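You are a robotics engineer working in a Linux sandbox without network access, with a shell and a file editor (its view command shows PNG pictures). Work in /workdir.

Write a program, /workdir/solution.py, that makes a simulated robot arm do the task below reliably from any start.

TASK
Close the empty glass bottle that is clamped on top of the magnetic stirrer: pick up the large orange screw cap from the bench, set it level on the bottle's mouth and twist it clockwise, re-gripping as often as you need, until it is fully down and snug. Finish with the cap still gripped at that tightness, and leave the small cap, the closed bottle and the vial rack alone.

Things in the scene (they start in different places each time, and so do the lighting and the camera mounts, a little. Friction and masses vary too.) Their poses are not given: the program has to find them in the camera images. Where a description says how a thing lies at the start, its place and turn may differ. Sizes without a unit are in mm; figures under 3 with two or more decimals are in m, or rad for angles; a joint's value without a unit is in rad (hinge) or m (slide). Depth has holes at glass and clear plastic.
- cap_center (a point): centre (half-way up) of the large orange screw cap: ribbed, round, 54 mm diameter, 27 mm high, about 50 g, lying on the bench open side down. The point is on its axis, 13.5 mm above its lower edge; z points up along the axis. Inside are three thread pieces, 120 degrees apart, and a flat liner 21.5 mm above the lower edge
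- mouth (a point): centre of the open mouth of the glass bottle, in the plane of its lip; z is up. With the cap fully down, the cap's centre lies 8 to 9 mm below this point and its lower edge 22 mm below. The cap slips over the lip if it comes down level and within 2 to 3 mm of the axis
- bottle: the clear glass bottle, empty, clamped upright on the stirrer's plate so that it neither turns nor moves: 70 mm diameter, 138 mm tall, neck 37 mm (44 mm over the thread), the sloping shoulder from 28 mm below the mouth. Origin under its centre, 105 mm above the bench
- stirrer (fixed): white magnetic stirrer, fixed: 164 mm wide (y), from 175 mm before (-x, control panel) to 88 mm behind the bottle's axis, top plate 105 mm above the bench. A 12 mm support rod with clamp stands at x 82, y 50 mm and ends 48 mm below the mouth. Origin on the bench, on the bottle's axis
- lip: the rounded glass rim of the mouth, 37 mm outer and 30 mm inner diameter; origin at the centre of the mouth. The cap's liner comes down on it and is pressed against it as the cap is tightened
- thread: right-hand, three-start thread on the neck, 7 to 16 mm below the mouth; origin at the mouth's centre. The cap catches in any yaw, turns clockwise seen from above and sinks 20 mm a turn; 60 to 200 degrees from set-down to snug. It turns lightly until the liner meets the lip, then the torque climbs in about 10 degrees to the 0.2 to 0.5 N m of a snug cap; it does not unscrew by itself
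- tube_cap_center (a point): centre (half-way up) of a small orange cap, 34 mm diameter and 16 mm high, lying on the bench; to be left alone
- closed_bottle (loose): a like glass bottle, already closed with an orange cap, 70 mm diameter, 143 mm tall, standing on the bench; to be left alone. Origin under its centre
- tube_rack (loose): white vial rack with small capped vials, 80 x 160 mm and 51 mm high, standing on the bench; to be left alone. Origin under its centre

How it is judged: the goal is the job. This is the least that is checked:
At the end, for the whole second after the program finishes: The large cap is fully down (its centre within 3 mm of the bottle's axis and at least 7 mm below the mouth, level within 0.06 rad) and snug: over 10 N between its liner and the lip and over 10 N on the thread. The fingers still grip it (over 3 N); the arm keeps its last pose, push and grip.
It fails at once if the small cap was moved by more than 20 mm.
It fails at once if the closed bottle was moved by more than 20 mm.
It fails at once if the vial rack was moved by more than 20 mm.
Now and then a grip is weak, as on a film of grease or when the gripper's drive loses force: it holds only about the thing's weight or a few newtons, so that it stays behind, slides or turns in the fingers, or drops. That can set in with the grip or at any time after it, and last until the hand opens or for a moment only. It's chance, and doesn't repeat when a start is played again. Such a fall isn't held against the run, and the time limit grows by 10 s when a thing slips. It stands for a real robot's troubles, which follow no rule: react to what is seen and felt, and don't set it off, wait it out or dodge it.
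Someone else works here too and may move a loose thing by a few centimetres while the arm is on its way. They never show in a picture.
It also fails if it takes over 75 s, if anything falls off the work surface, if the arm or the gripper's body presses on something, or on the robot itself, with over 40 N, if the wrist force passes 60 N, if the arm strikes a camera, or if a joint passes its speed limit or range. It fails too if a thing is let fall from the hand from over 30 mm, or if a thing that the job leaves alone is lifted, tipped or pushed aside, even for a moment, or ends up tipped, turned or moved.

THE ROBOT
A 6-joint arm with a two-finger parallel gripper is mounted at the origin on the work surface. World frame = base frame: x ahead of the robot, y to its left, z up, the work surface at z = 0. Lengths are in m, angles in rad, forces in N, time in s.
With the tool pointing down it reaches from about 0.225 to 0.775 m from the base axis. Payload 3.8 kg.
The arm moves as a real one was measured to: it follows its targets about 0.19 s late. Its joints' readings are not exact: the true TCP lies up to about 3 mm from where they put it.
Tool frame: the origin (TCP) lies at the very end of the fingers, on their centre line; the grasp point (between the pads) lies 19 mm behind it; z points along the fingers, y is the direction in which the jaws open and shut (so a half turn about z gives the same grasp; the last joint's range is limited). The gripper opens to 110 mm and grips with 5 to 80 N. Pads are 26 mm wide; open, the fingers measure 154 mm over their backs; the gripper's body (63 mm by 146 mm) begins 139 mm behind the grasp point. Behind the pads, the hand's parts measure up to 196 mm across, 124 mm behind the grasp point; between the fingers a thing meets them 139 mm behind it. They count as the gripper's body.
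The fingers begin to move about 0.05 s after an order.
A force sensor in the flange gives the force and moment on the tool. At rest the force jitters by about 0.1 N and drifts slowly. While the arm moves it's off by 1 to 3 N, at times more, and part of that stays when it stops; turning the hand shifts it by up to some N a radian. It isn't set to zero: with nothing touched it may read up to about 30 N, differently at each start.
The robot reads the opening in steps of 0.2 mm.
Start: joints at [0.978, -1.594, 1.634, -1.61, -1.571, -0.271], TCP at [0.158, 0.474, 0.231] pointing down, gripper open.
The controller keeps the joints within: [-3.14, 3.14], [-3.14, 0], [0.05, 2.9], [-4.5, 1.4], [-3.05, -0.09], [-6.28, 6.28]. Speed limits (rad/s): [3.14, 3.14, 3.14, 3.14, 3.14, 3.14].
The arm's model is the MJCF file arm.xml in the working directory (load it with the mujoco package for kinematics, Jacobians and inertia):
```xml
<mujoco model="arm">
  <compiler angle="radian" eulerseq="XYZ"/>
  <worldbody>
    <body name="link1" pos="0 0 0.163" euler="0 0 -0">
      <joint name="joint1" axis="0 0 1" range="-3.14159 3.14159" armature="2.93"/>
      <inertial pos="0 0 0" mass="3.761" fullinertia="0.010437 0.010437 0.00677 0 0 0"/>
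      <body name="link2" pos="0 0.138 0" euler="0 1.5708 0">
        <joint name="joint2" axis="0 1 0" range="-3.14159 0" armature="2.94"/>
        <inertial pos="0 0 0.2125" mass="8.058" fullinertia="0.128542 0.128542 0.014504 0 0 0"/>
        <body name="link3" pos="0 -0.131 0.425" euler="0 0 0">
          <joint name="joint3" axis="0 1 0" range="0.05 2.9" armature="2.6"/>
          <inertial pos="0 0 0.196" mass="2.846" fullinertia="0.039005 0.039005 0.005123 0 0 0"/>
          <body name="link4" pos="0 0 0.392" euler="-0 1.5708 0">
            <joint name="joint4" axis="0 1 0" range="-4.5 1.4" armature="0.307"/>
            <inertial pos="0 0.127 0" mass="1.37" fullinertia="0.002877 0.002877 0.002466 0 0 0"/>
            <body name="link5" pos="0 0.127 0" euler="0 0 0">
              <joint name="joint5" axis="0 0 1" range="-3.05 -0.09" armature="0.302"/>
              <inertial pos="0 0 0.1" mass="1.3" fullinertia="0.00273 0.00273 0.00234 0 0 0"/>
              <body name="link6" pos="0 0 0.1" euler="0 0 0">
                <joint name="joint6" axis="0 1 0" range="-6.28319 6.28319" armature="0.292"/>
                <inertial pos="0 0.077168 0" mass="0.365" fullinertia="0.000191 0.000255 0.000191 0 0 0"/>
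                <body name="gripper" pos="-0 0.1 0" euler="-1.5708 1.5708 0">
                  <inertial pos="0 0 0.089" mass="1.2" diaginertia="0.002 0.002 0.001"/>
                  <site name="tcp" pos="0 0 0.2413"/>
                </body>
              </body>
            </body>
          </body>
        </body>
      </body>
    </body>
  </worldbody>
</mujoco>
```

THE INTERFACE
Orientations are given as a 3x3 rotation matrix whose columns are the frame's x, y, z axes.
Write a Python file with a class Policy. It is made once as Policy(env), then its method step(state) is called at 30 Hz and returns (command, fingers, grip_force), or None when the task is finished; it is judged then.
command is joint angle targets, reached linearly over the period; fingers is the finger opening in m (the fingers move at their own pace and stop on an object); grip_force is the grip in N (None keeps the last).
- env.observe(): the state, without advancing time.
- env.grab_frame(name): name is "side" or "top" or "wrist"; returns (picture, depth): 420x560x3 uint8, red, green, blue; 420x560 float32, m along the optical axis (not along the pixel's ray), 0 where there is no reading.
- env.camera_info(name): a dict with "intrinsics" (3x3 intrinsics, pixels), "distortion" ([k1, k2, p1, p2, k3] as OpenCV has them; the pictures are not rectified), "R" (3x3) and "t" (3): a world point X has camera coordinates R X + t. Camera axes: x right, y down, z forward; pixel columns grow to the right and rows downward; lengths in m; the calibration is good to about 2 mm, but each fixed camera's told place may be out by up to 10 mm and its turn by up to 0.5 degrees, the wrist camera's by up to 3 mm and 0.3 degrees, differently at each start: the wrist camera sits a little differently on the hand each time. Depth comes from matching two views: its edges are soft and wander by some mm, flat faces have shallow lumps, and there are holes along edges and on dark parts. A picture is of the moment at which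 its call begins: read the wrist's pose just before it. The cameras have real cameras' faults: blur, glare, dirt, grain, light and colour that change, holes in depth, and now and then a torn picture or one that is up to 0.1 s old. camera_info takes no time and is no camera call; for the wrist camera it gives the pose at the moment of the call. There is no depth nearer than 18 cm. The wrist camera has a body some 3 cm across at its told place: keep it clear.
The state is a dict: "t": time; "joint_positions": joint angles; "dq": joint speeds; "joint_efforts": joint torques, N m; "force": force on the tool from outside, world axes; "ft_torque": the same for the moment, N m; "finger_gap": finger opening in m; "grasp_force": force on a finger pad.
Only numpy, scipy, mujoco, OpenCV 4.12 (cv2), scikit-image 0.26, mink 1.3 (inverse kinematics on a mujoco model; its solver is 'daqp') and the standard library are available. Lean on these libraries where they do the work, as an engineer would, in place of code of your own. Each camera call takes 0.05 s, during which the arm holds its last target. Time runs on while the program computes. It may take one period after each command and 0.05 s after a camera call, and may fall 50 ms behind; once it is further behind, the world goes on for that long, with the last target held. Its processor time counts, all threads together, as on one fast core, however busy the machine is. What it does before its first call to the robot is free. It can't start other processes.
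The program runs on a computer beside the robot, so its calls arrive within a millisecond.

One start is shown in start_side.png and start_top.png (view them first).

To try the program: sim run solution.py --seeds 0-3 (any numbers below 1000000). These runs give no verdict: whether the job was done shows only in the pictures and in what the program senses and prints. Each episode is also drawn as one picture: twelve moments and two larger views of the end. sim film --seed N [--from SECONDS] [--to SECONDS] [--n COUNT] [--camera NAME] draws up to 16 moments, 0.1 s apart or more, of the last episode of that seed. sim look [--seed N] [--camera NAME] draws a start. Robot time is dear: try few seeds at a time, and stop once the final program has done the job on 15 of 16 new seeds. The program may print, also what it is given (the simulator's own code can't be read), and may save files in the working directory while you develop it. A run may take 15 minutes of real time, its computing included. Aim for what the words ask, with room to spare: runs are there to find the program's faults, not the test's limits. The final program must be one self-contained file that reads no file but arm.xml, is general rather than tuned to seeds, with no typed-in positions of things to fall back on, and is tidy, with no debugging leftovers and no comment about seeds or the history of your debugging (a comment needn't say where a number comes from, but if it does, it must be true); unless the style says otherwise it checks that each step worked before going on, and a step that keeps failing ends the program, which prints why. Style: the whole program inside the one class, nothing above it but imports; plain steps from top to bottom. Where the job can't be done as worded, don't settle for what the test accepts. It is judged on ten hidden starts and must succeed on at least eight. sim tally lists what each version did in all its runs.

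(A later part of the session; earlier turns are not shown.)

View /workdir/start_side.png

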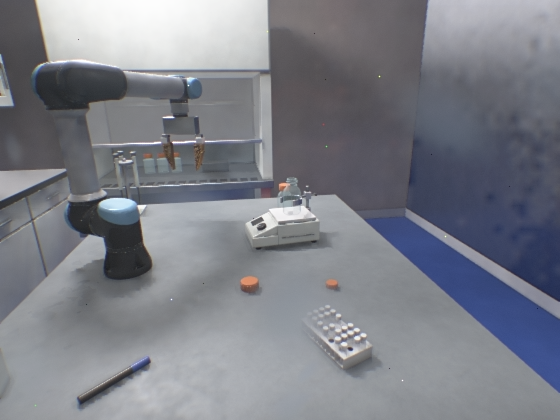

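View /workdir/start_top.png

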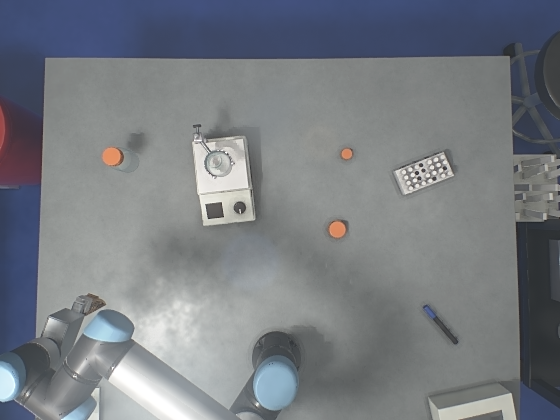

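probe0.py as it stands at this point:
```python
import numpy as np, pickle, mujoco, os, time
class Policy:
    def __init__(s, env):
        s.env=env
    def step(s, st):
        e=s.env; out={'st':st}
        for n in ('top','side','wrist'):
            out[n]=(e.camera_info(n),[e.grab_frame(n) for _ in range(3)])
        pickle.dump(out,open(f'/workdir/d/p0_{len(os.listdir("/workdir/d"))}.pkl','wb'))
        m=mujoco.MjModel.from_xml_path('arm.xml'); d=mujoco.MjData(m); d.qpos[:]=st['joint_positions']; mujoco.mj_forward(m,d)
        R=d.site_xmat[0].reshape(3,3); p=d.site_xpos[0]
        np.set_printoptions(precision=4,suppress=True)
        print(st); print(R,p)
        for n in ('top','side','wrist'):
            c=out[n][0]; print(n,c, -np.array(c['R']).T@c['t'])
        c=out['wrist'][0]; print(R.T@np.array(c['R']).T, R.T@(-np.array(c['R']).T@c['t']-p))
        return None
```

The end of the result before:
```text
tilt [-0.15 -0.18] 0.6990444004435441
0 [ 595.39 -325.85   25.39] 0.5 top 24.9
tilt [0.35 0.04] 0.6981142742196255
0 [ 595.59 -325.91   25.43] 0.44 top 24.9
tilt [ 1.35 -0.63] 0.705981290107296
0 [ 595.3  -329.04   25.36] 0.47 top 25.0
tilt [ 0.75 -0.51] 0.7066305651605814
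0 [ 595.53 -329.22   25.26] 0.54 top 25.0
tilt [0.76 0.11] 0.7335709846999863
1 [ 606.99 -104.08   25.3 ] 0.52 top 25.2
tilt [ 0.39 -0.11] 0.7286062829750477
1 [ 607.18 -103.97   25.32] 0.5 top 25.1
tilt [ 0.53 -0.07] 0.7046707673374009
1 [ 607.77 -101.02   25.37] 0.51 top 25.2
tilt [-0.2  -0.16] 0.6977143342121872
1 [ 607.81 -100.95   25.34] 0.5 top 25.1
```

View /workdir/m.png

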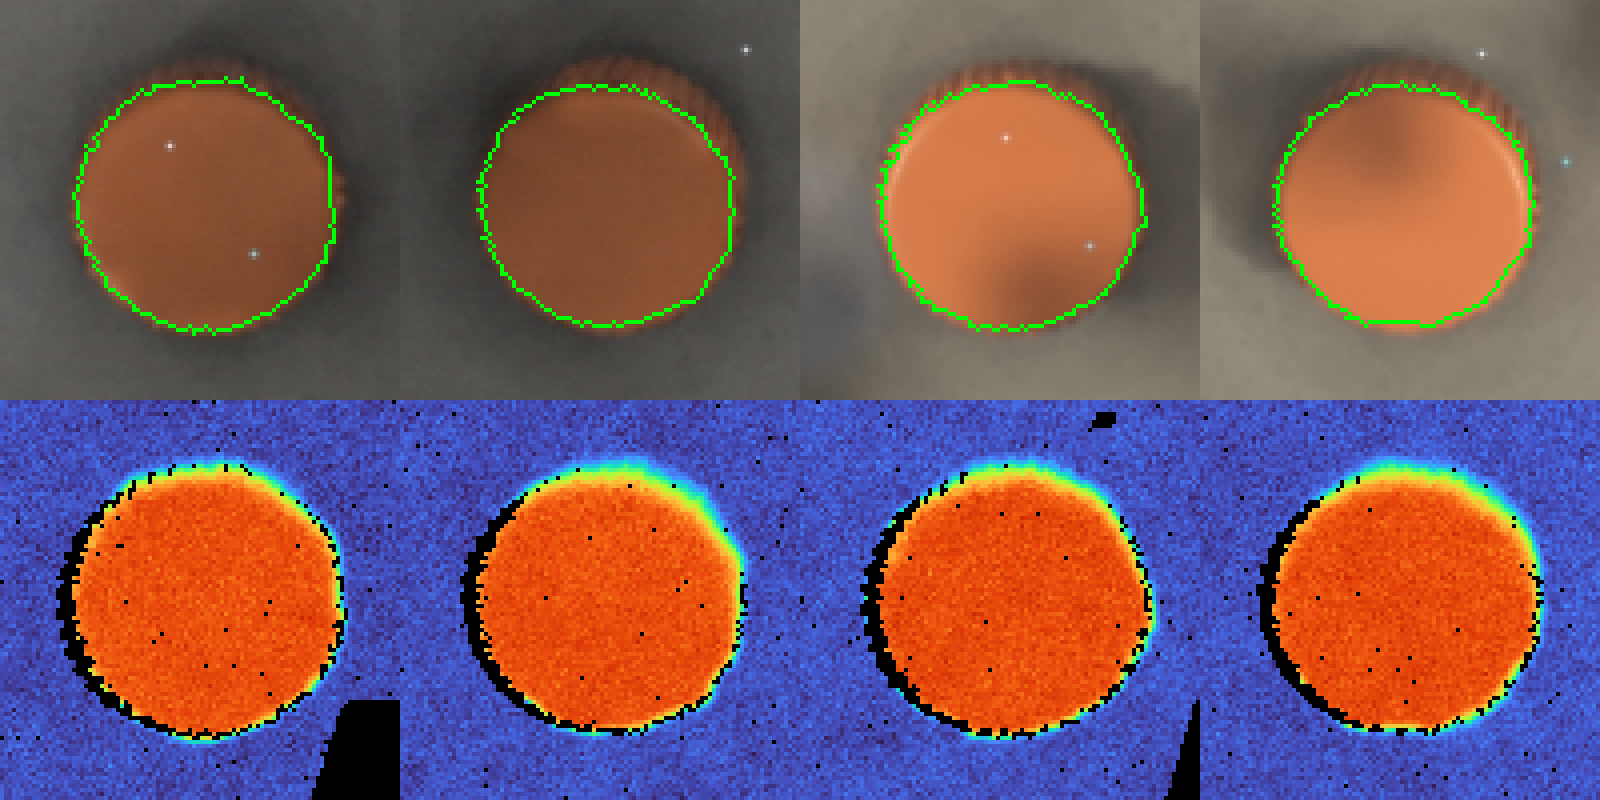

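```bash
cd /workdir; cat > solution.py <<'E'
from types import SimpleNamespace

import cv2
import mink
import mujoco
import numpy as np
from scipy import ndimage
from scipy.optimize import least_squares


class Policy:
    """Screws the large orange cap onto the bottle on the stirrer."""

    DT = 1 / 30
    MOUTH_Z = 0.243
    PLATE_Z = 0.105
    CAP_RADIUS = 0.027
    CAP_HEIGHT = 0.027
    SHUT_TOP_Z = 0.2485
    PITCH = 0.020 / (2 * np.pi)
    TRAVEL_Z = 0.28
    GRIP_DEPTH = 0.021
    OPENING = 0.078
    GRIP = 40.0
    PUSH = 4.0
    SNUG = 0.40

    def __init__(self, env):
        self.env = env
        self.arm = mink.Configuration(mujoco.MjModel.from_xml_path("arm.xml"))
        self.reach = mink.FrameTask("tcp", "site", position_cost=1.0, orientation_cost=1.0)
        self.pixel_rays = {}
        self.camera_error = np.zeros(3)
        self.fingers = 0.110
        self.steps = self.job()

    def step(self, state):
        self.state = state
        try:
            next(self.steps)
        except StopIteration:
            return None
        except RuntimeError as reason:
            print(f"Stopped: {reason}")
            return None
        return self.joints, self.fingers, self.GRIP

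    def job(self):
        self.joints = np.array(self.state["joint_positions"])
        self.goal, self.yaw = self.hand_pose()
        view = self.look("top")
        bottle = self.bottle_from_above(view)
        cap = self.cap_in(view, bottle)
        yield from self.move(z=self.TRAVEL_Z, settle=0)
        mouth = yield from self.measure_mouth(bottle)
        yield from self.move(self.camera_over(cap[:2], self.yaw), settle=0)
        yield from self.move(z=cap[2] + 0.17)
        view = self.look("wrist")
        cap = self.cap_in(view, mouth)
        yaw = self.grasp_yaw(view, cap, mouth)
        yield from self.move(cap[:2], cap[2] + 0.045, yaw)
        self.fingers = self.OPENING
        view = self.look("wrist")
        cap = self.cap_in(view, mouth)
        cap, tilt = self.cap_face(view, cap)
        print('cap', cap, tilt)
        yield from self.move(cap[:2], cap[2] + 0.008)
        self.look("wrist")
        yield from self.move(z=0.006, speed=0.03)
        self.look("wrist")
        self.fingers = 0.0
        yield from self.wait(0.8)
        self.look("wrist")
        yield from self.move(z=self.TRAVEL_Z, settle=0)
        yield from self.move(mouth, yaw=0.0, settle=0)
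        yield from self.move(z=self.MOUTH_Z + 0.011)
        self.look("wrist")
        yield from self.tare()
        while self.felt()[0][2] < 4 and self.goal[2] > 0.225:
            self.aim(self.goal - [0, 0, 0.005 * self.DT], self.yaw)
            yield
        self.aim(self.hand_pose()[0], self.yaw)
        for _ in range(20):
            self.comply(0)
            yield
        while -self.yaw < 4.5 and self.felt()[1] < 0.15:
            self.comply(0.35)
            yield
        self.aim(*self.hand_pose())
        for _ in range(200):
            if self.felt()[1] > self.SNUG:
                break
            self.comply(0.06)
            yield
        yield from self.wait(1.5)
        self.look("wrist")
        self.fingers = 0.11
        yield from self.wait(1.0)
        self.look("wrist")
        yield from self.move(z=0.29)
        self.look("wrist")

    def comply(self, rate):
        force, _ = self.felt()
        side = force[:2] * max(0.0, 1 - 3.0 / max(np.linalg.norm(force[:2]), 1e-6))
        velocity = np.clip(0.00012 * np.r_[side, force[2] - self.PUSH], -0.004, 0.004)
        velocity[2] -= self.PITCH * rate
        self.aim(self.goal + velocity * self.DT, self.yaw - rate * self.DT)

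    def measure_mouth(self, guess):
        bearing = np.arctan2(guess[1], guess[0])
        seen = []
        for yaw in (bearing - np.pi / 2, bearing + np.pi / 2):
            for _ in range(4):
                yield from self.move(self.camera_over(guess, yaw), self.TRAVEL_Z, yaw)
                fits = [self.mouth_in(self.look("wrist"), guess) for _ in range(3)]
                fits = [fit for fit in fits if fit is not None]
                if len(fits) < 2:
                    continue
                centre = np.median(fits, axis=0)
                miss, guess = np.linalg.norm(centre - guess), centre
                if miss < 0.006:
                    break
            else:
                raise RuntimeError("the wrist camera cannot make out the bottle's mouth")
            seen.append(guess)
        self.camera_error = self.down(yaw).T @ np.r_[(seen[1] - seen[0]) / 2, 0]
        print('mouth', seen, self.camera_error)
        return np.mean(seen, axis=0)

    def look(self, name):
        info = self.env.camera_info(name)
        picture, depth = self.env.grab_frame(name)
        if name not in self.pixel_rays:
            pixels = np.dstack(np.indices(depth.shape)[::-1]).astype(np.float32)
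            flat = cv2.undistortPoints(pixels.reshape(-1, 1, 2), info["intrinsics"], info["distortion"])
            self.pixel_rays[name] = np.dstack([flat.reshape(pixels.shape), np.ones_like(depth)])
        rays = self.pixel_rays[name] @ info["R"].astype(np.float32)
        eye = -info["R"].T @ info["t"]
        if name == "wrist":
            eye = eye - self.down(self.yaw) @ self.camera_error
        depth = np.where(depth > 0, depth, np.nan)
        points = eye.astype(np.float32) + rays * depth[..., None]
        if name == "top":
            points[..., 2] -= np.nanmedian(points[self.in_reach(points) & (np.abs(points[..., 2]) < 0.04), 2])
        return SimpleNamespace(picture=picture, points=points, rays=rays, eye=eye,
                               pixel_size=depth / info["intrinsics"][0, 0])

    @staticmethod
    def in_reach(points):
        radius = np.hypot(points[..., 0], points[..., 1])
        return (radius > 0.2) & (radius < 0.8) & (points[..., 0] > 0.1)

    @staticmethod
    def on_plane(view, pixels, z):
        rays = view.rays[pixels]
        return view.eye[:2] + rays[..., :2] * (z - view.eye[2]) / rays[..., 2:]

    @staticmethod
    def outlines(mask, least):
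        found, _ = cv2.findContours(mask.astype(np.uint8), cv2.RETR_CCOMP, cv2.CHAIN_APPROX_NONE)
        return [(c[:, 0, 1], c[:, 0, 0]) for c in found if cv2.contourArea(c, oriented=True) < -least]

    @staticmethod
    def fit_circle(xy, radius):
        def misfit(circle):
            return np.linalg.norm(xy - circle[:2], axis=1) - circle[2]
        start = np.r_[(xy.min(axis=0) + xy.max(axis=0)) / 2, radius].astype(float)
        fit = least_squares(misfit, start, loss="cauchy", f_scale=0.0005, x_scale=0.001)
        return fit.x[:2], fit.x[2], np.mean(np.abs(fit.fun) < 0.0012)

    def bottle_from_above(self, view):
        height = view.points[..., 2]
        labels, count = ndimage.label(self.in_reach(view.points) & (height > 0.06) & (height < 0.2))
        if count == 0:
            return None
        stirrer = labels == 1 + np.argmax(np.bincount(labels.ravel())[1:])
        hull = np.zeros(height.shape, np.uint8)
        cv2.fillConvexPoly(hull, cv2.convexHull(cv2.findNonZero(stirrer.astype(np.uint8))), 1)
        glass = ((hull > 0) & np.isnan(height)).astype(np.float32)
        size = int(0.075 / np.median(view.pixel_size[stirrer])) | 1
        disc = cv2.getStructuringElement(cv2.MORPH_ELLIPSE, (size, size))
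        share = cv2.filter2D(glass, -1, disc / disc.sum())
        if share.max() < 0.4:
            return None
        return self.on_plane(view, share > 0.95 * share.max(), (self.PLATE_Z + self.MOUTH_Z) / 2).mean(axis=0)

    def mouth_in(self, view, guess):
        for outline in self.outlines(np.isfinite(view.pixel_size), least=700):
            xy = self.on_plane(view, outline, self.MOUTH_Z - 0.012)
            if np.linalg.norm(xy - guess, axis=1).max() < 0.055:
                centre, radius, share = self.fit_circle(xy, 0.015)
                if 0.012 < radius < 0.017 and share > 0.7:
                    return centre
        return None

    def cap_in(self, view, bottle):
        red, green, _ = cv2.split(cv2.blur(view.picture, (3, 3)).astype(np.float32))
        orange = red - green > 0.13 * (red + green + 10)
        low = np.where(np.linalg.norm(view.points[..., :2] - bottle, axis=-1) < 0.12, 0.17, 0.09)
        labels, _ = ndimage.label(orange & self.in_reach(view.points) & (view.points[..., 2] < low))
        areas = np.bincount(labels.ravel(), np.nan_to_num(view.pixel_size.ravel()) ** 2)
        areas[0] = 0
        ratio = areas / (np.pi * self.CAP_RADIUS ** 2)
        best = np.argmin(np.abs(ratio - 1.1))
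        print('areas', ratio[ratio > 0.1])
        if not 0.68 < ratio[best] < 1.6:
            return None
        return np.median(view.points[labels == best], axis=0).astype(float)

    def cap_face(self, view, guess):
        away = np.linalg.norm(view.points[..., :2] - guess[:2], axis=-1)
        face = view.points[away < 0.02]
        top = np.median(face[:, 2])
        slope = np.linalg.lstsq(np.c_[face[:, :2] - guess[:2], np.ones(len(face))], face[:, 2])[0][:2]
        outline = max(self.outlines((away < 0.04) & (np.abs(view.points[..., 2] - top) < 0.004), 300), key=lambda o: len(o[0]))
        centre, radius, share = self.fit_circle(view.points[outline][:, :2], self.CAP_RADIUS)
        print('face', radius, share)
        return np.r_[centre, top], slope

    def grasp_yaw(self, view, cap, mouth):
        points = view.points[::3, ::3].reshape(-1, 3)
        away = np.linalg.norm(points[:, :2] - cap[:2], axis=1)
        tips = cap[2] - self.GRIP_DEPTH
        points = points[(away > 0.036) & (away < 0.16) & (points[:, 2] > tips + 0.003) & (points[:, 2] < self.goal[2] - 0.01)]
        yaws = self.yaw + np.radians(np.arange(-150, 31, 10))
        room = np.array([self.clearance(points, cap, yaw) for yaw in yaws])
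        print('room', room.round(3))
        return yaws[np.argmax(np.minimum(room, 0.03) - 0.002 * np.abs(yaws - self.yaw))]

    def clearance(self, points, cap, yaw):
        local = (points - cap + [0, 0, self.GRIP_DEPTH]) @ self.down(yaw)
        room = 0.1
        for x, y, half_x, half_y, bottom in ((0, 0, 0.015, self.OPENING / 2 + 0.022, 0.0), (0, 0, 0.035, 0.098, 0.11), (-0.085, -0.02, 0.025, 0.025, 0.18)):
            beside = np.abs(local[-local[:, 2] > bottom, :2] - [x, y]) - [half_x, half_y]
            room = np.linalg.norm(np.maximum(beside, 0), axis=1).min(initial=room)
        return room

    @staticmethod
    def down(yaw):
        cos, sin = np.cos(yaw), np.sin(yaw)
        return np.array([[cos, sin, 0], [sin, -cos, 0], [0, 0, -1]])

    def hand_pose(self):
        joints = np.array(self.state["joint_positions"])
        self.arm.update(joints)
        return self.arm.get_transform_frame_to_world("tcp", "site").translation().copy(), joints[0] - joints[5] - np.pi

    def camera_over(self, xy, yaw):
        info = self.env.camera_info("wrist")
        tcp, now = self.hand_pose()
        mount = self.down(now).T @ (-info["R"].T @ info["t"] - tcp)
        return xy - (self.down(yaw) @ mount)[:2]

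    def aim(self, position, yaw):
        self.goal, self.yaw = np.array(position, dtype=float), yaw
        self.reach.set_target(mink.SE3.from_rotation_and_translation(mink.SO3.from_matrix(self.down(yaw)), self.goal))
        self.arm.update(self.joints)
        for _ in range(3):
            self.arm.integrate_inplace(mink.solve_ik(self.arm, [self.reach], 1.0, "daqp", damping=1e-6), 1.0)
        self.joints = self.arm.q.copy()

    def move(self, xy=None, z=None, yaw=None, speed=0.25, settle=0.6):
        start, start_yaw = self.goal, self.yaw
        end = np.r_[start[:2] if xy is None else xy, start[2] if z is None else z]
        turn = 0.0 if yaw is None else yaw - start_yaw
        ticks = int(max(np.linalg.norm(end - start) / speed, abs(turn) / 1.2, 0.4) / self.DT)
        for share in (1 - np.cos(np.linspace(0, np.pi, ticks + 1)[1:])) / 2:
            self.aim(start + share * (end - start), start_yaw + share * turn)
            yield
        yield from self.wait(settle)

    def wait(self, seconds):
        for _ in range(round(seconds / self.DT)):
            yield

    def tare(self):
        readings = []
        for _ in range(8):
            yield
            readings.append(np.r_[self.state["force"], self.state["ft_torque"][2]])
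        self.zero = np.mean(readings, axis=0)

    def felt(self):
        return self.state["force"] - self.zero[:3], self.state["ft_torque"][2] - self.zero[3]
E
cat > wrap.py <<'E'

import pickle, os
Base = Policy
class Policy(Base):
    def __init__(s, env):
        np.set_printoptions(precision=4, suppress=True, linewidth=170)
        s._fr=[]; s._log=[]; s._last=None
        class E:
            def observe(_): return env.observe()
            def camera_info(_,n): return env.camera_info(n)
            def grab_frame(_,n):
                c=env.camera_info(n); r=env.grab_frame(n); s._fr.append((s.state['t'],n,c,*r,s.goal.copy(),s.yaw,s.camera_error.copy())); return r
        super().__init__(E())
    def step(s, st):
        try: r=super().step(st)
        except Exception:
            import traceback; traceback.print_exc(); print(traceback.format_exc()); r=None
        g=s.steps; names=[]
        while g is not None and g.gi_frame: names.append(g.gi_code.co_name); g=g.gi_yieldfrom
        p,y=s.hand_pose()
        s._log.append(dict(st,p=p,yaw=y,goal=s.goal.copy(),gyaw=s.yaw,zero=getattr(s,'zero',np.zeros(4)).copy(),ph='/'.join(names[1:])))
        if r is None:
            n=len([f for f in os.listdir('/workdir/d') if f[0]=='r']); pickle.dump((s._fr,s._log),open(f'/workdir/d/r{n}.pkl','wb')); print('log',n)
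        return r
E
cat > go.sh <<'E'
cat solution.py wrap.py > dev.py; sim run dev.py --seeds $1
E
cat > lg.py <<'E'
import pickle,sys,numpy as np
np.set_printoptions(precision=1,suppress=True,linewidth=170,floatmode='fixed',sign=' ')
fr,log=pickle.load(open(f'd/r{sys.argv[1]}.pkl','rb')); a,b,k=float(sys.argv[2]),float(sys.argv[3]),int(sys.argv[4])
for l in log[::k]:
    if a<=l['t']<=b: print(f"{l['t']:.2f}",l['p']*1e3,f"dz{(l['goal']-l['p'])[2]*1e3:5.1f} y{np.degrees(l['yaw']):6.1f}",l['force']-l['zero'][:3],f"T{l['ft_torque'][2]-l['zero'][3]:6.3f} g{l['finger_gap']*1e3:.1f} {l['grasp_force']:.0f}",l['ph'])
E
cat > fr.py <<'E'
import pickle,sys,numpy as np,cv2
fr,log=pickle.load(open(f'd/r{sys.argv[1]}.pkl','rb')); T=[]
print([(i,round(f[0],1)) for i,f in enumerate(fr)])
for i in sys.argv[2:]:
    t,n,c,im,dep=fr[int(i)][:5]
    h=cv2.applyColorMap(np.clip((dep-.17)/(.25 if n=='wrist' else 1.4)*255,0,255).astype(np.uint8),cv2.COLORMAP_TURBO); h[dep==0]=0
    T.append(cv2.putText(np.vstack([im[...,::-1],h]),f'{t:.1f}',(5,20),0,.6,(0,255,0)))
cv2.imwrite('m.png',np.hstack(T))
E
sh go.sh 1
```

```text
seed 1: ran (45.2 s)
  peaks (forces smoothed over 0.04 s; joint_speed as a share of its limit): {'wrist_N': 8.33, 'joint_speed': 0.66}
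  printed:
    areas [0.9984 0.3415]
    mouth [array([0.5589, 0.1933]), array([0.5638, 0.1966])] [0.0007 0.0029 0.    ]
    areas [0.8991 0.4336]
    room [0.028 0.03  0.03  0.028 0.032 0.039 0.036 0.026 0.028 0.031 0.03  0.026 0.03  0.044 0.058 0.048 0.039 0.032 0.028]
    areas [0.9437]
    face 0.02545512270538697 0.9166666666666666
    cap [ 0.594  -0.3284  0.025 ] [0.0025 0.0052]
    log 0
seed 1 drawn, picture: /workdir/pics/film_5_1.png
1 run
```

```bash
cd /workdir; python lg.py 0 22 46 6; python fr.py 0 -6 -5 -4 -3
```

View /workdir/m.png

View /workdir/pics/film_5_1.png

```text
22.15 [ 561.3  195.0  250.2] dz -1.0 y   0.0 [-0.2  0.4  0.0] T 0.011 g51.4 40 
22.35 [ 561.3  194.9  249.2] dz -1.0 y   0.0 [ 0.1  0.2  0.2] T 0.008 g51.4 40 
22.55 [ 561.3  194.9  248.2] dz -1.0 y   0.0 [-0.1  0.4 -0.1] T 0.008 g51.4 40 
22.75 [ 561.3  194.9  247.2] dz -1.0 y  -0.0 [ 0.0  0.5 -0.1] T 0.012 g51.4 40 
22.95 [ 561.3  194.9  246.2] dz -1.1 y  -0.0 [ 0.3  0.8  0.2] T 0.009 g51.4 40 
23.15 [ 561.3  194.9  245.2] dz -1.1 y   0.0 [-0.5  0.6  0.2] T 0.014 g51.4 40 
23.35 [ 561.3  195.0  244.2] dz -1.0 y   0.0 [-0.1  0.5  0.1] T 0.012 g51.4 40 
23.55 [ 561.3  194.9  243.2] dz -1.0 y   0.0 [ 0.2  0.7  0.2] T 0.008 g51.4 40 
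23.75 [ 561.3  194.9  242.2] dz -1.0 y  -0.0 [ 0.1  0.7 -0.2] T 0.006 g51.4 40 
23.95 [ 561.3  194.9  241.2] dz -1.1 y   0.0 [ 0.3  1.0 -0.2] T 0.014 g51.4 40 
24.15 [ 561.3  194.9  240.2] dz -1.0 y  -0.0 [ 0.1  0.4 -0.4] T 0.009 g51.4 40 
24.35 [ 561.3  195.0  239.2] dz -1.0 y   0.0 [-0.1  0.2  0.4] T 0.009 g51.4 40 
24.55 [ 561.3  194.9  238.2] dz -1.0 y  -0.0 [ 0.3  0.6 -0.6] T 0.011 g51.4 40 
24.75 [ 561.3  194.9  237.2] dz -1.1 y   0.0 [ 0.2  0.8 -0.5] T 0.010 g51.4 40 
24.95 [ 561.3  194.9  236.2] dz -1.0 y  -0.0 [ 0.0  0.6 -0.3] T 0.012 g51.4 40 
25.15 [ 561.3  194.9  235.2] dz -1.1 y   0.0 [-0.0  0.3  0.7] T 0.013 g51.4 40 
25.35 [ 561.5  195.0  234.7] dz  0.1 y  -0.0 [-0.3  0.2  5.6] T 0.023 g51.4 40 
25.55 [ 561.6  195.0  235.0] dz -0.2 y   0.0 [ 0.4  0.7  2.0] T 0.012 g51.4 40 
25.75 [ 561.6  195.0  235.0] dz -0.3 y  -0.0 [ 0.4  1.0  2.1] T 0.009 g51.4 40 
25.95 [ 561.6  195.0  235.0] dz -0.3 y  -0.0 [ 0.4  1.0  2.6] T 0.010 g51.4 40 
26.15 [ 561.6  195.0  234.9] dz -0.5 y  -1.1 [ 0.2  0.5  2.3] T 0.025 g51.4 40 
26.35 [ 561.6  195.0  234.7] dz -0.6 y  -4.4 [ 0.7 -0.1  3.2] T 0.013 g51.4 40 
26.55 [ 561.6  195.0  234.5] dz -0.6 y  -8.4 [ 0.3 -0.5  3.7] T 0.017 g51.4 40 
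26.75 [ 561.6  194.9  234.3] dz -0.6 y -12.4 [ 0.7 -0.6  3.7] T 0.013 g51.4 40 
26.95 [ 561.6  195.0  234.1] dz -0.6 y -16.4 [ 1.0 -0.2  3.6] T 0.005 g51.4 40 
27.15 [ 561.6  195.0  233.9] dz -0.6 y -20.4 [ 1.4 -1.2  3.8] T 0.010 g51.4 40 
27.35 [ 561.6  195.0  233.6] dz -0.6 y -24.4 [ 1.2 -1.0  4.3] T 0.018 g51.4 40 
27.55 [ 561.7  195.0  233.4] dz -0.6 y -28.4 [ 1.5 -1.5  4.0] T 0.022 g51.4 40 
27.75 [ 561.7  195.0  233.3] dz -0.7 y -32.4 [ 1.6 -1.4  4.2] T 0.018 g51.4 40 
27.95 [ 561.6  195.0  232.9] dz -0.6 y -36.4 [ 1.6 -1.9  3.3] T 0.020 g51.4 40 
28.15 [ 561.7  195.0  232.8] dz -0.7 y -40.4 [ 2.6 -1.7  4.1] T 0.025 g51.4 40 
28.35 [ 561.6  195.0  232.5] dz -0.6 y -44.4 [ 2.4 -2.5  3.8] T 0.021 g51.4 40 
28.55 [ 561.7  194.9  232.3] dz -0.6 y -48.5 [ 1.8 -3.2  3.7] T 0.029 g51.4 40 
28.75 [ 561.7  194.9  232.2] dz -0.7 y -52.5 [ 2.2 -3.3  4.2] T 0.031 g51.4 40 
28.95 [ 561.6  194.9  231.8] dz -0.6 y -56.5 [ 2.1 -3.1  3.6] T 0.048 g51.4 40 
29.15 [ 561.7  194.9  231.6] dz -0.6 y -60.5 [ 2.6 -3.6  3.8] T 0.046 g51.4 40 
29.35 [ 561.7  194.9  231.4] dz -0.6 y -64.5 [ 1.8 -4.3  3.6] T 0.038 g51.4 40 
29.55 [ 561.7  194.9  231.2] dz -0.6 y -68.5 [ 2.1 -4.0  4.2] T 0.055 g51.4 40 
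29.75 [ 561.7  194.8  231.0] dz -0.7 y -72.5 [ 2.0 -4.8  4.2] T 0.050 g51.4 40 
29.95 [ 561.8  194.8  230.7] dz -0.6 y -76.5 [ 2.2 -4.7  3.4] T 0.056 g51.4 40 
30.15 [ 561.8  194.7  230.5] dz -0.7 y -80.5 [ 1.4 -5.5  4.7] T 0.066 g51.4 40 
30.35 [ 561.8  194.7  230.3] dz -0.6 y -84.6 [ 1.9 -5.6  4.0] T 0.060 g51.4 40 
30.55 [ 561.8  194.6  230.0] dz -0.6 y -88.6 [ 1.3 -5.6  4.1] T 0.068 g51.4 40 
30.75 [ 561.8  194.5  229.8] dz -0.6 y -92.6 [ 0.7 -6.0  4.0] T 0.074 g51.4 40 
30.95 [ 561.8  194.4  229.6] dz -0.6 y -96.6 [ 1.0 -6.6  3.6] T 0.081 g51.4 40 
31.15 [ 561.8  194.4  229.4] dz -0.6 y-100.6 [ 0.4 -6.6  4.1] T 0.086 g51.4 40 
31.35 [ 561.8  194.3  229.2] dz -0.6 y-104.6 [ 0.4 -6.9  4.2] T 0.075 g51.4 40 
31.55 [ 561.9  194.2  229.0] dz -0.6 y-108.6 [ 0.1 -7.3  4.0] T 0.089 g51.4 40 
31.75 [ 561.8  194.1  228.8] dz -0.6 y-112.6 [-0.3 -7.5  4.1] T 0.098 g51.4 40 
31.95 [ 561.8  194.0  228.5] dz -0.6 y-116.6 [-0.8 -7.1  3.7] T 0.095 g51.4 40 
32.15 [ 561.8  193.9  228.3] dz -0.6 y-120.7 [-1.6 -7.9  4.3] T 0.113 g51.4 40 
32.35 [ 561.8  193.8  228.1] dz -0.6 y-124.7 [-1.8 -7.1  4.4] T 0.101 g51.4 40 
32.55 [ 561.7  193.8  227.8] dz -0.6 y-128.7 [-2.4 -7.5  3.9] T 0.117 g51.4 40 
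32.75 [ 561.6  193.7  227.6] dz -0.6 y-132.7 [-3.1 -7.7  4.8] T 0.119 g51.4 40 
32.95 [ 561.6  193.6  227.3] dz -0.5 y-136.7 [-3.3 -6.8  4.5] T 0.121 g51.4 40 
33.15 [ 561.5  193.5  227.2] dz -0.6 y-140.7 [-3.9 -6.8  4.9] T 0.138 g51.4 40 
33.35 [ 561.5  193.5  227.0] dz -0.6 y-144.7 [-3.8 -6.3  5.1] T 0.144 g51.4 40 
33.55 [ 561.6  193.5  227.0] dz -0.8 y-148.7 [-3.9 -5.1  6.4] T 0.146 g51.4 40 
33.75 [ 561.5  193.6  227.1] dz -0.1 y-150.4 [-3.5 -5.9  3.1] T 0.106 g51.4 40 
33.95 [ 561.5  193.7  227.2] dz -0.2 y-150.2 [-3.2 -6.3  2.3] T 0.118 g51.4 40 
34.15 [ 561.5  193.6  227.2] dz -0.3 y-150.7 [-3.5 -6.1  2.3] T 0.140 g51.4 40 
34.35 [ 561.5  193.5  227.1] dz -0.3 y-151.4 [-3.3 -6.6  3.0] T 0.142 g51.4 40 
34.55 [ 561.4  193.5  227.1] dz -0.4 y-152.1 [-4.0 -5.8  3.6] T 0.140 g51.4 40 
34.75 [ 561.4  193.4  227.1] dz -0.4 y-152.7 [-4.1 -5.7  3.8] T 0.146 g51.4 40 
34.95 [ 561.3  193.4  227.1] dz -0.4 y-153.4 [-4.0 -5.9  4.2] T 0.146 g51.4 40 
35.15 [ 561.3  193.4  227.0] dz -0.4 y-154.1 [-3.9 -5.2  4.5] T 0.141 g51.4 40 
35.35 [ 561.2  193.3  227.0] dz -0.4 y-154.8 [-4.1 -5.0  4.5] T 0.150 g51.4 40 
35.55 [ 561.1  193.3  227.1] dz -0.5 y-155.5 [-4.8 -4.9  4.8] T 0.147 g51.4 40 
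35.75 [ 561.1  193.2  227.0] dz -0.4 y-156.2 [-4.6 -4.5  5.0] T 0.149 g51.4 40 
35.95 [ 561.0  193.2  227.0] dz -0.4 y-156.9 [-4.8 -4.4  5.2] T 0.153 g51.4 40 
36.15 [ 561.0  193.2  227.0] dz -0.5 y-157.6 [-4.7 -4.0  4.7] T 0.155 g51.4 40 
36.35 [ 560.9  193.2  227.0] dz -0.5 y-158.2 [-4.7 -3.8  5.1] T 0.153 g51.4 40 
36.55 [ 560.9  193.2  227.0] dz -0.5 y-158.9 [-4.7 -3.5  4.8] T 0.157 g51.4 40 
36.75 [ 560.9  193.1  227.0] dz -0.5 y-159.6 [-4.3 -3.5  5.2] T 0.161 g51.4 40 
36.95 [ 560.8  193.2  227.0] dz -0.5 y-160.3 [-4.2 -3.6  5.0] T 0.179 g51.4 40 
37.15 [ 560.7  193.2  227.0] dz -0.5 y-161.0 [-3.9 -2.8  5.1] T 0.168 g51.4 40 
37.35 [ 560.7  193.1  227.0] dz -0.5 y-161.7 [-3.9 -2.7  5.2] T 0.168 g51.4 40 
37.55 [ 560.7  193.1  227.0] dz -0.5 y-162.4 [-4.1 -2.3  5.1] T 0.174 g51.4 40 
37.75 [ 560.7  193.2  227.0] dz -0.6 y-163.0 [-4.0 -2.4  4.9] T 0.173 g51.4 40 
37.95 [ 560.7  193.2  227.0] dz -0.5 y-163.7 [-4.2 -1.8  5.3] T 0.167 g51.4 40 
38.15 [ 560.6  193.1  227.0] dz -0.6 y-164.4 [-3.7 -1.5  5.3] T 0.172 g51.4 40 
38.35 [ 560.6  193.1  227.0] dz -0.5 y-165.1 [-3.5 -2.0  5.3] T 0.176 g51.4 40 
38.55 [ 560.6  193.2  227.0] dz -0.6 y-165.8 [-3.8 -1.6  5.1] T 0.181 g51.4 40 
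38.75 [ 560.6  193.2  227.0] dz -0.6 y-166.5 [-3.4 -1.6  5.5] T 0.176 g51.4 40 
38.95 [ 560.6  193.2  227.0] dz -0.6 y-167.2 [-3.7 -1.4  5.6] T 0.180 g51.4 40 
39.15 [ 560.6  193.2  227.0] dz -0.6 y-167.9 [-3.7 -1.3  5.7] T 0.180 g51.4 40 
39.35 [ 560.6  193.2  227.0] dz -0.6 y-168.5 [-3.8 -1.1  5.7] T 0.179 g51.4 40 
39.55 [ 560.6  193.1  227.0] dz -0.6 y-169.2 [-3.8 -0.9  5.9] T 0.180 g51.4 40 
39.75 [ 560.5  193.2  227.0] dz -0.6 y-169.9 [-3.9 -1.2  5.6] T 0.183 g51.4 40 
39.95 [ 560.5  193.2  227.0] dz -0.6 y-170.6 [-3.9 -1.3  5.4] T 0.181 g51.4 40 
40.15 [ 560.5  193.1  227.0] dz -0.6 y-171.3 [-3.9 -0.8  5.6] T 0.178 g51.4 40 
40.35 [ 560.5  193.1  227.0] dz -0.6 y-172.0 [-4.1 -1.0  5.5] T 0.175 g51.4 40 wait
40.55 [ 560.4  193.2  227.1] dz -0.7 y-172.2 [-3.8 -0.6  5.5] T 0.176 g51.4 40 wait
40.75 [ 560.5  193.2  227.0] dz -0.6 y-172.3 [-4.1 -0.7  5.5] T 0.176 g51.4 40 wait
40.95 [ 560.5  193.1  227.0] dz -0.6 y-172.3 [-4.2 -1.2  5.5] T 0.175 g51.4 40 wait
41.15 [ 560.5  193.2  227.0] dz -0.6 y-172.3 [-4.1 -0.6  5.7] T 0.179 g51.4 40 wait
41.35 [ 560.5  193.2  227.0] dz -0.6 y-172.3 [-3.8 -0.3  5.9] T 0.176 g51.4 40 wait
41.55 [ 560.5  193.2  227.0] dz -0.6 y-172.3 [-4.0 -0.5  5.8] T 0.183 g51.4 40 wait
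41.75 [ 560.4  193.2  227.0] dz -0.6 y-172.3 [-3.9 -0.7  5.7] T 0.175 g51.4 40 wait
42.00 [ 560.2  192.3  226.4] dz -0.0 y-172.3 [-4.4 -7.0  0.6] T 0.127 g96.1 0 wait
42.20 [ 560.2  192.2  226.3] dz  0.1 y-172.3 [-4.4 -6.7  0.1] T 0.123 g109.7 0 wait
42.40 [ 560.2  192.2  226.4] dz  0.0 y-172.3 [-4.7 -7.0  0.4] T 0.121 g110.0 0 wait
42.60 [ 560.2  192.2  226.4] dz  0.0 y-172.3 [-4.6 -6.8 -0.0] T 0.125 g110.0 0 wait
42.80 [ 560.2  192.2  226.4] dz  1.1 y-172.3 [-4.2 -7.0  0.3] T 0.126 g110.0 0 move
43.05 [ 560.0  192.2  231.0] dz 35.5 y-172.3 [-4.6 -7.8 -1.6] T 0.127 g110.0 0 move
43.25 [ 560.7  192.3  263.7] dz 26.3 y-172.3 [-4.4 -6.8  0.2] T 0.126 g110.0 0 move/wait
43.45 [ 560.6  192.2  285.8] dz  4.2 y-172.3 [-4.7 -6.9 -0.2] T 0.127 g110.0 0 move/wait
43.65 [ 560.2  192.2  289.4] dz  0.6 y-172.3 [-4.2 -7.3 -0.1] T 0.134 g110.0 0 move/wait
43.85 [ 560.2  192.2  290.0] dz  0.0 y-172.3 [-3.9 -7.2 -0.3] T 0.128 g110.0 0 
[(0, 0.0), (1, 3.2), (2, 3.2), (3, 3.2), (4, 4.3), (5, 4.3), (6, 4.3), (7, 7.7), (8, 7.7), (9, 7.7), (10, 8.8), (11, 8.8), (12, 8.8), (13, 12.0), (14, 13.3), (15, 14.3), (16, 15.9), (17, 16.7), (18, 20.9), (19, 41.8), (20, 42.8), (21, 43.9)]
```

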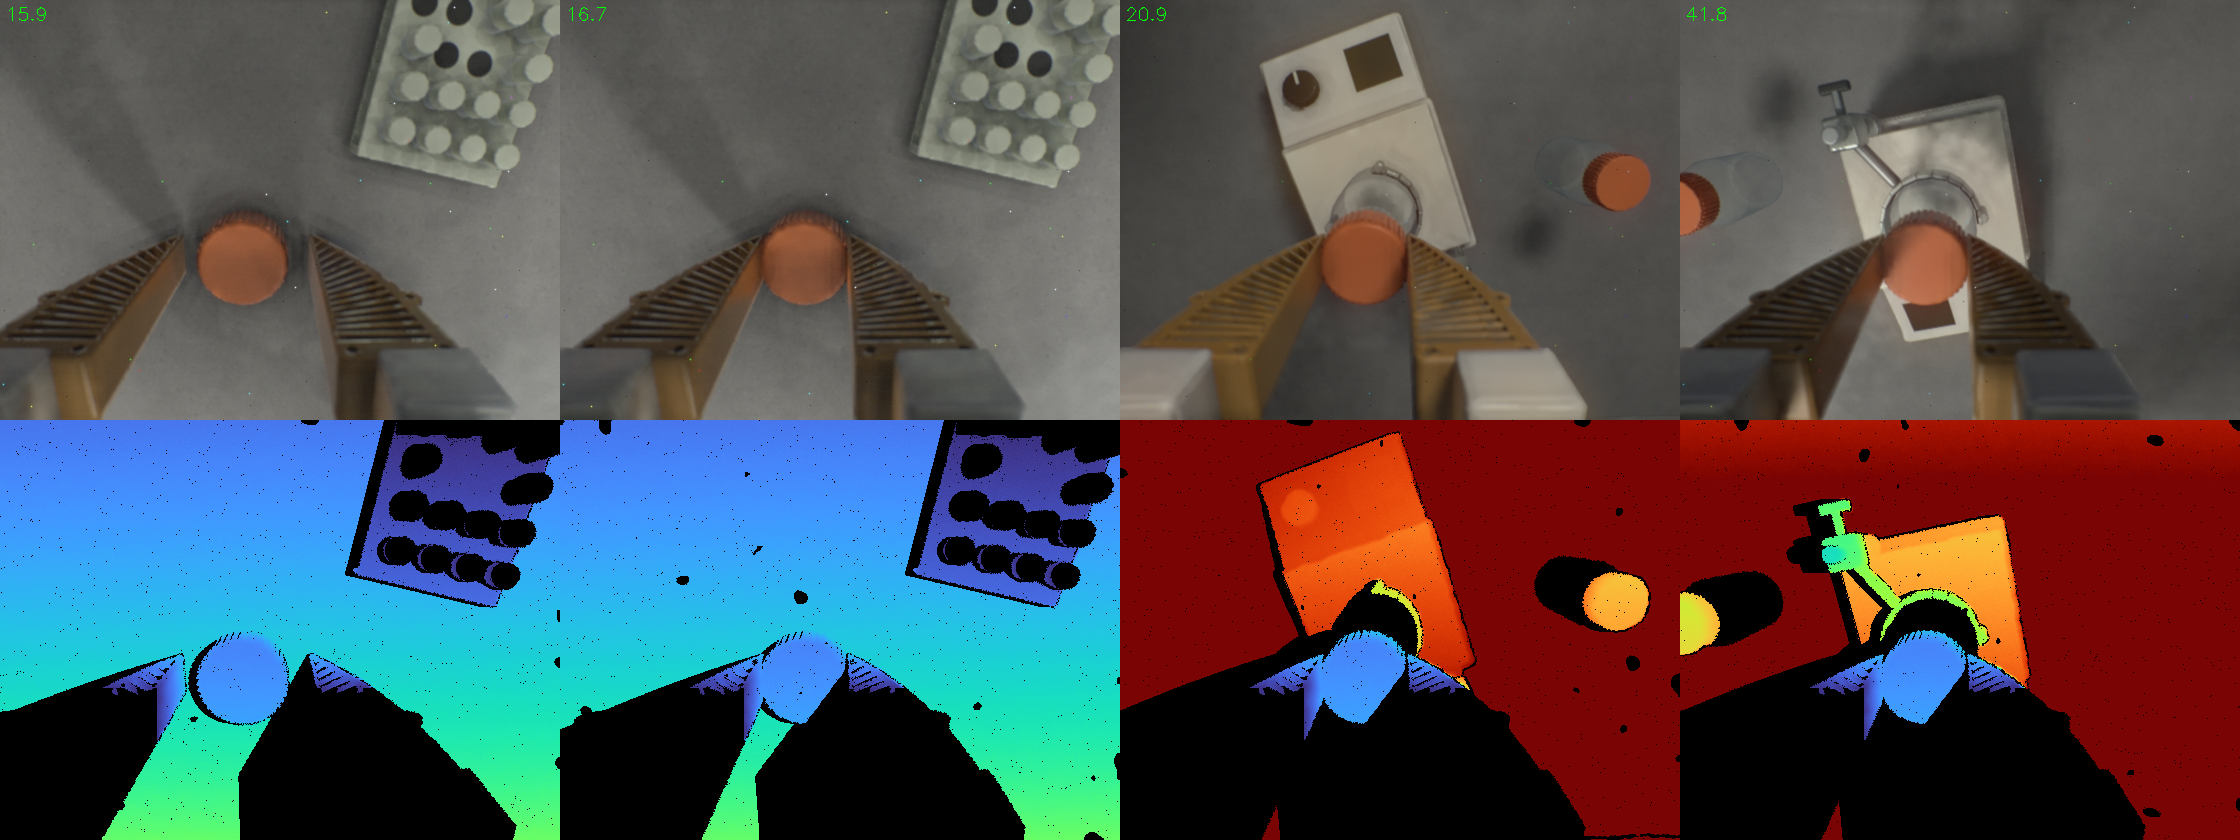

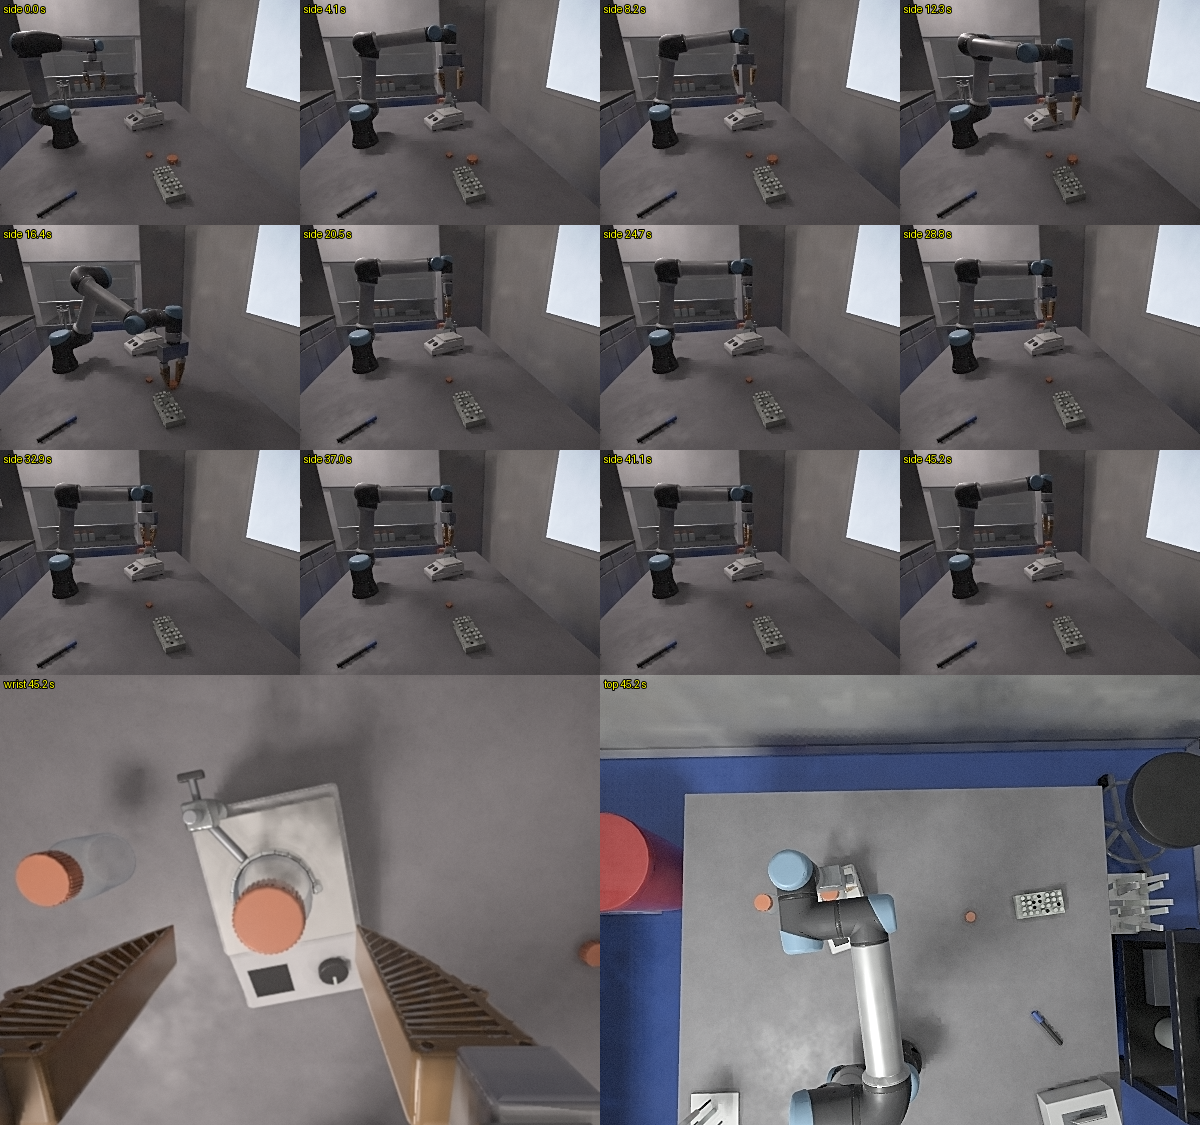

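```bash
cd /workdir; cat > b.py <<'E'
import pickle,numpy as np
import matplotlib; matplotlib.use('Agg'); import matplotlib.pyplot as plt
E
python b.py; cat > b.py <<'E'
import pickle,numpy as np
np.set_printoptions(precision=3,suppress=True,linewidth=170)
def A(y): return np.c_[y*0+1,np.cos(y),np.sin(y)]
fr,log=pickle.load(open('d/r0.pkl','rb'))
t=np.array([l['t'] for l in log]);y=np.array([l['yaw'] for l in log]);W=np.array([np.r_[l['force'],l['ft_torque'][2]] for l in log]);E=np.array([l['joint_efforts'][5] for l in log])
m=(t>3)&(t<9); c=np.linalg.lstsq(A(y[m]),W[m])[0]; print(c,(W-A(y)@c)[m].std(0))
for k in range(0,len(t),20): print(round(t[k],1),round(np.degrees(y[k])),(W-A(y)@c)[k:k+5].mean(0),E[k:k+5].mean().round(3))
for i in (0,1):
    fr,log=pickle.load(open(f'd/p1_{i}.pkl','rb')); log=[l[0] for l in log]
    t=np.array([l['t'] for l in log]);q=np.array([l['joint_positions'] for l in log]);y=q[:,0]-q[:,5]-np.pi;W=np.array([np.r_[l['force'],l['ft_torque'][2]] for l in log])
    c=np.linalg.lstsq(A(y),W)[0]; print(c,(W-A(y)@c).std(0))
E
python b.py
```

```text
[[-1.714 -3.428 -3.224  0.071]
 [ 2.682  3.56  -0.22  -0.065]
 [-3.629  2.378 -0.004  0.009]] [0.301 0.385 0.344 0.004]
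0.0 -108 [ 0.265 -0.192 -0.379 -0.   ] 0.0
0.7 -108 [-0.621  0.632 -0.412 -0.004] -0.334
1.4 -98 [0.453 0.416 0.048 0.002] -0.092
2.0 -80 [ 0.647  0.357 -0.155  0.002] 0.273
2.7 -70 [ 0.308 -0.116  0.222  0.002] 0.111
3.5 -70 [-0.14   0.439 -0.342  0.005] -0.047
4.2 -70 [-0.113  0.15   0.058  0.   ] 0.006
5.0 -61 [-0.01  -0.385  0.4    0.   ] -0.355
5.7 -9 [ 0.004  0.219 -0.414 -0.   ] -0.073
6.4 60 [ 0.092  0.052 -0.239 -0.   ] 0.252
7.0 106 [ 0.127  0.114  0.035 -0.002] 0.418
7.7 110 [ 0.123 -0.244  0.161 -0.001] 0.003
8.5 110 [-0.079 -0.018  0.066  0.003] -0.009
9.3 110 [-0.161  1.164 -0.144 -0.003] -0.184
10.0 110 [ 0.835  0.758  0.085 -0.005] -0.021
10.6 110 [ 0.149 -0.312 -0.176 -0.005] 0.175
11.3 110 [ 0.577  0.409 -0.055 -0.003] 0.017
12.0 110 [ 0.156 -0.059  0.004 -0.006] -0.022
12.7 110 [ 0.327 -1.254 -0.76  -0.004] 0.154
13.4 110 [ 0.244  0.155  0.778 -0.005] -0.013
14.1 110 [ 0.445  0.088  0.137 -0.004] -0.003
14.8 110 [ 0.071  0.223  0.26  -0.005] 0.001
15.5 110 [ 0.305 -0.104 -0.084 -0.004] -0.0
16.2 110 [ 0.244 -0.138  0.039 -0.003] -0.002
16.9 110 [ 0.395 -0.061 -1.506 -0.003] -0.004
17.6 110 [ 0.151  0.234 -0.01  -0.005] 0.001
18.2 107 [ 0.662 -0.822 -0.452 -0.   ] 0.513
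18.9 67 [-0.061 -0.238 -0.152 -0.006] 0.086
19.6 17 [-0.474  0.234 -0.026 -0.003] -0.547
20.2 0 [ 0.158  0.348 -0.602  0.004] -0.038
20.9 0 [ 0.049 -0.358  0.244 -0.003] 0.001
21.6 0 [ 0.035 -0.029  0.267 -0.   ] -0.0
22.3 0 [ 0.056 -0.177  0.165  0.003] 0.003
23.0 0 [0.147 0.47  0.178 0.006] 0.002
23.6 0 [0.005 0.225 0.014 0.007] 0.0
24.3 0 [-0.057  0.076  0.013  0.007] 0.002
25.0 0 [ 0.22   0.179 -0.08   0.007] -0.001
25.6 0 [0.428 0.605 2.292 0.002] 0.003
26.3 -3 [ 0.278 -0.074  3.415  0.011] 0.045
27.0 -16 [0.083 0.126 4.121 0.009] -0.003
27.6 -30 [ 0.404 -0.066  4.239  0.012] 0.002
28.3 -43 [ 0.55  -0.442  3.941  0.008] -0.004
29.0 -56 [ 0.554 -0.056  3.921  0.016] -0.004
29.6 -70 [ 0.585 -0.423  4.157  0.014] -0.007
30.3 -83 [ 0.539 -0.18   3.939  0.006] -0.006
31.0 -97 [ 0.377 -0.526  3.606  0.012] -0.004
31.6 -110 [-0.126 -0.698  4.102  0.009] 0.006
32.3 -123 [-0.427 -0.026  4.038  0.005] 0.002
33.0 -137 [-1.036  0.426  4.316  0.016] 0.004
33.6 -150 [-0.29   1.678  5.004 -0.008] -0.533
34.3 -151 [-0.354  1.215  2.903  0.019] 0.008
35.0 -153 [-0.528  1.946  3.998  0.024] 0.024
35.6 -156 [-0.931  2.82   4.762  0.025] 0.025
36.3 -158 [-0.76   3.584  4.801  0.03 ] 0.033
37.0 -160 [-0.205  4.094  4.989  0.044] 0.033
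37.6 -163 [0.34  5.145 4.721 0.041] 0.041
38.3 -165 [0.679 5.425 5.082 0.046] 0.039
39.0 -167 [0.767 5.813 5.126 0.054] 0.051
39.6 -169 [1.04  5.993 5.423 0.046] 0.052
40.3 -172 [0.834 6.308 5.381 0.045] 0.002
41.0 -172 [0.884 6.335 5.289 0.045] 0.045
41.6 -172 [0.957 6.438 5.345 0.044] 0.04
42.3 -172 [ 0.41   0.253  0.057 -0.01 ] -0.004
43.0 -172 [ 0.07  -0.188 -1.537 -0.004] 0.006
43.7 -172 [ 0.722 -0.161 -0.58  -0.001] 0.002
[[-1.586 -3.344 -3.125  0.069]
 [ 2.534  3.656  0.023 -0.064]
 [-3.591  2.43   0.063  0.008]] [0.555 0.516 0.635 0.006]
[[ -1.752  -2.011 -10.637   0.   ]
 [  0.265   1.556  -0.048  -0.025]
 [ -1.551   0.188   0.068  -0.034]] [0.552 0.574 0.629 0.006]
Traceback (most recent call last):
  File "/workdir/b.py", line 2, in <module>
    import matplotlib; matplotlib.use('Agg'); import matplotlib.pyplot as plt
    ^^^^^^^^^^^^^^^^^
ModuleNotFoundError: No module named 'matplotlib'
```

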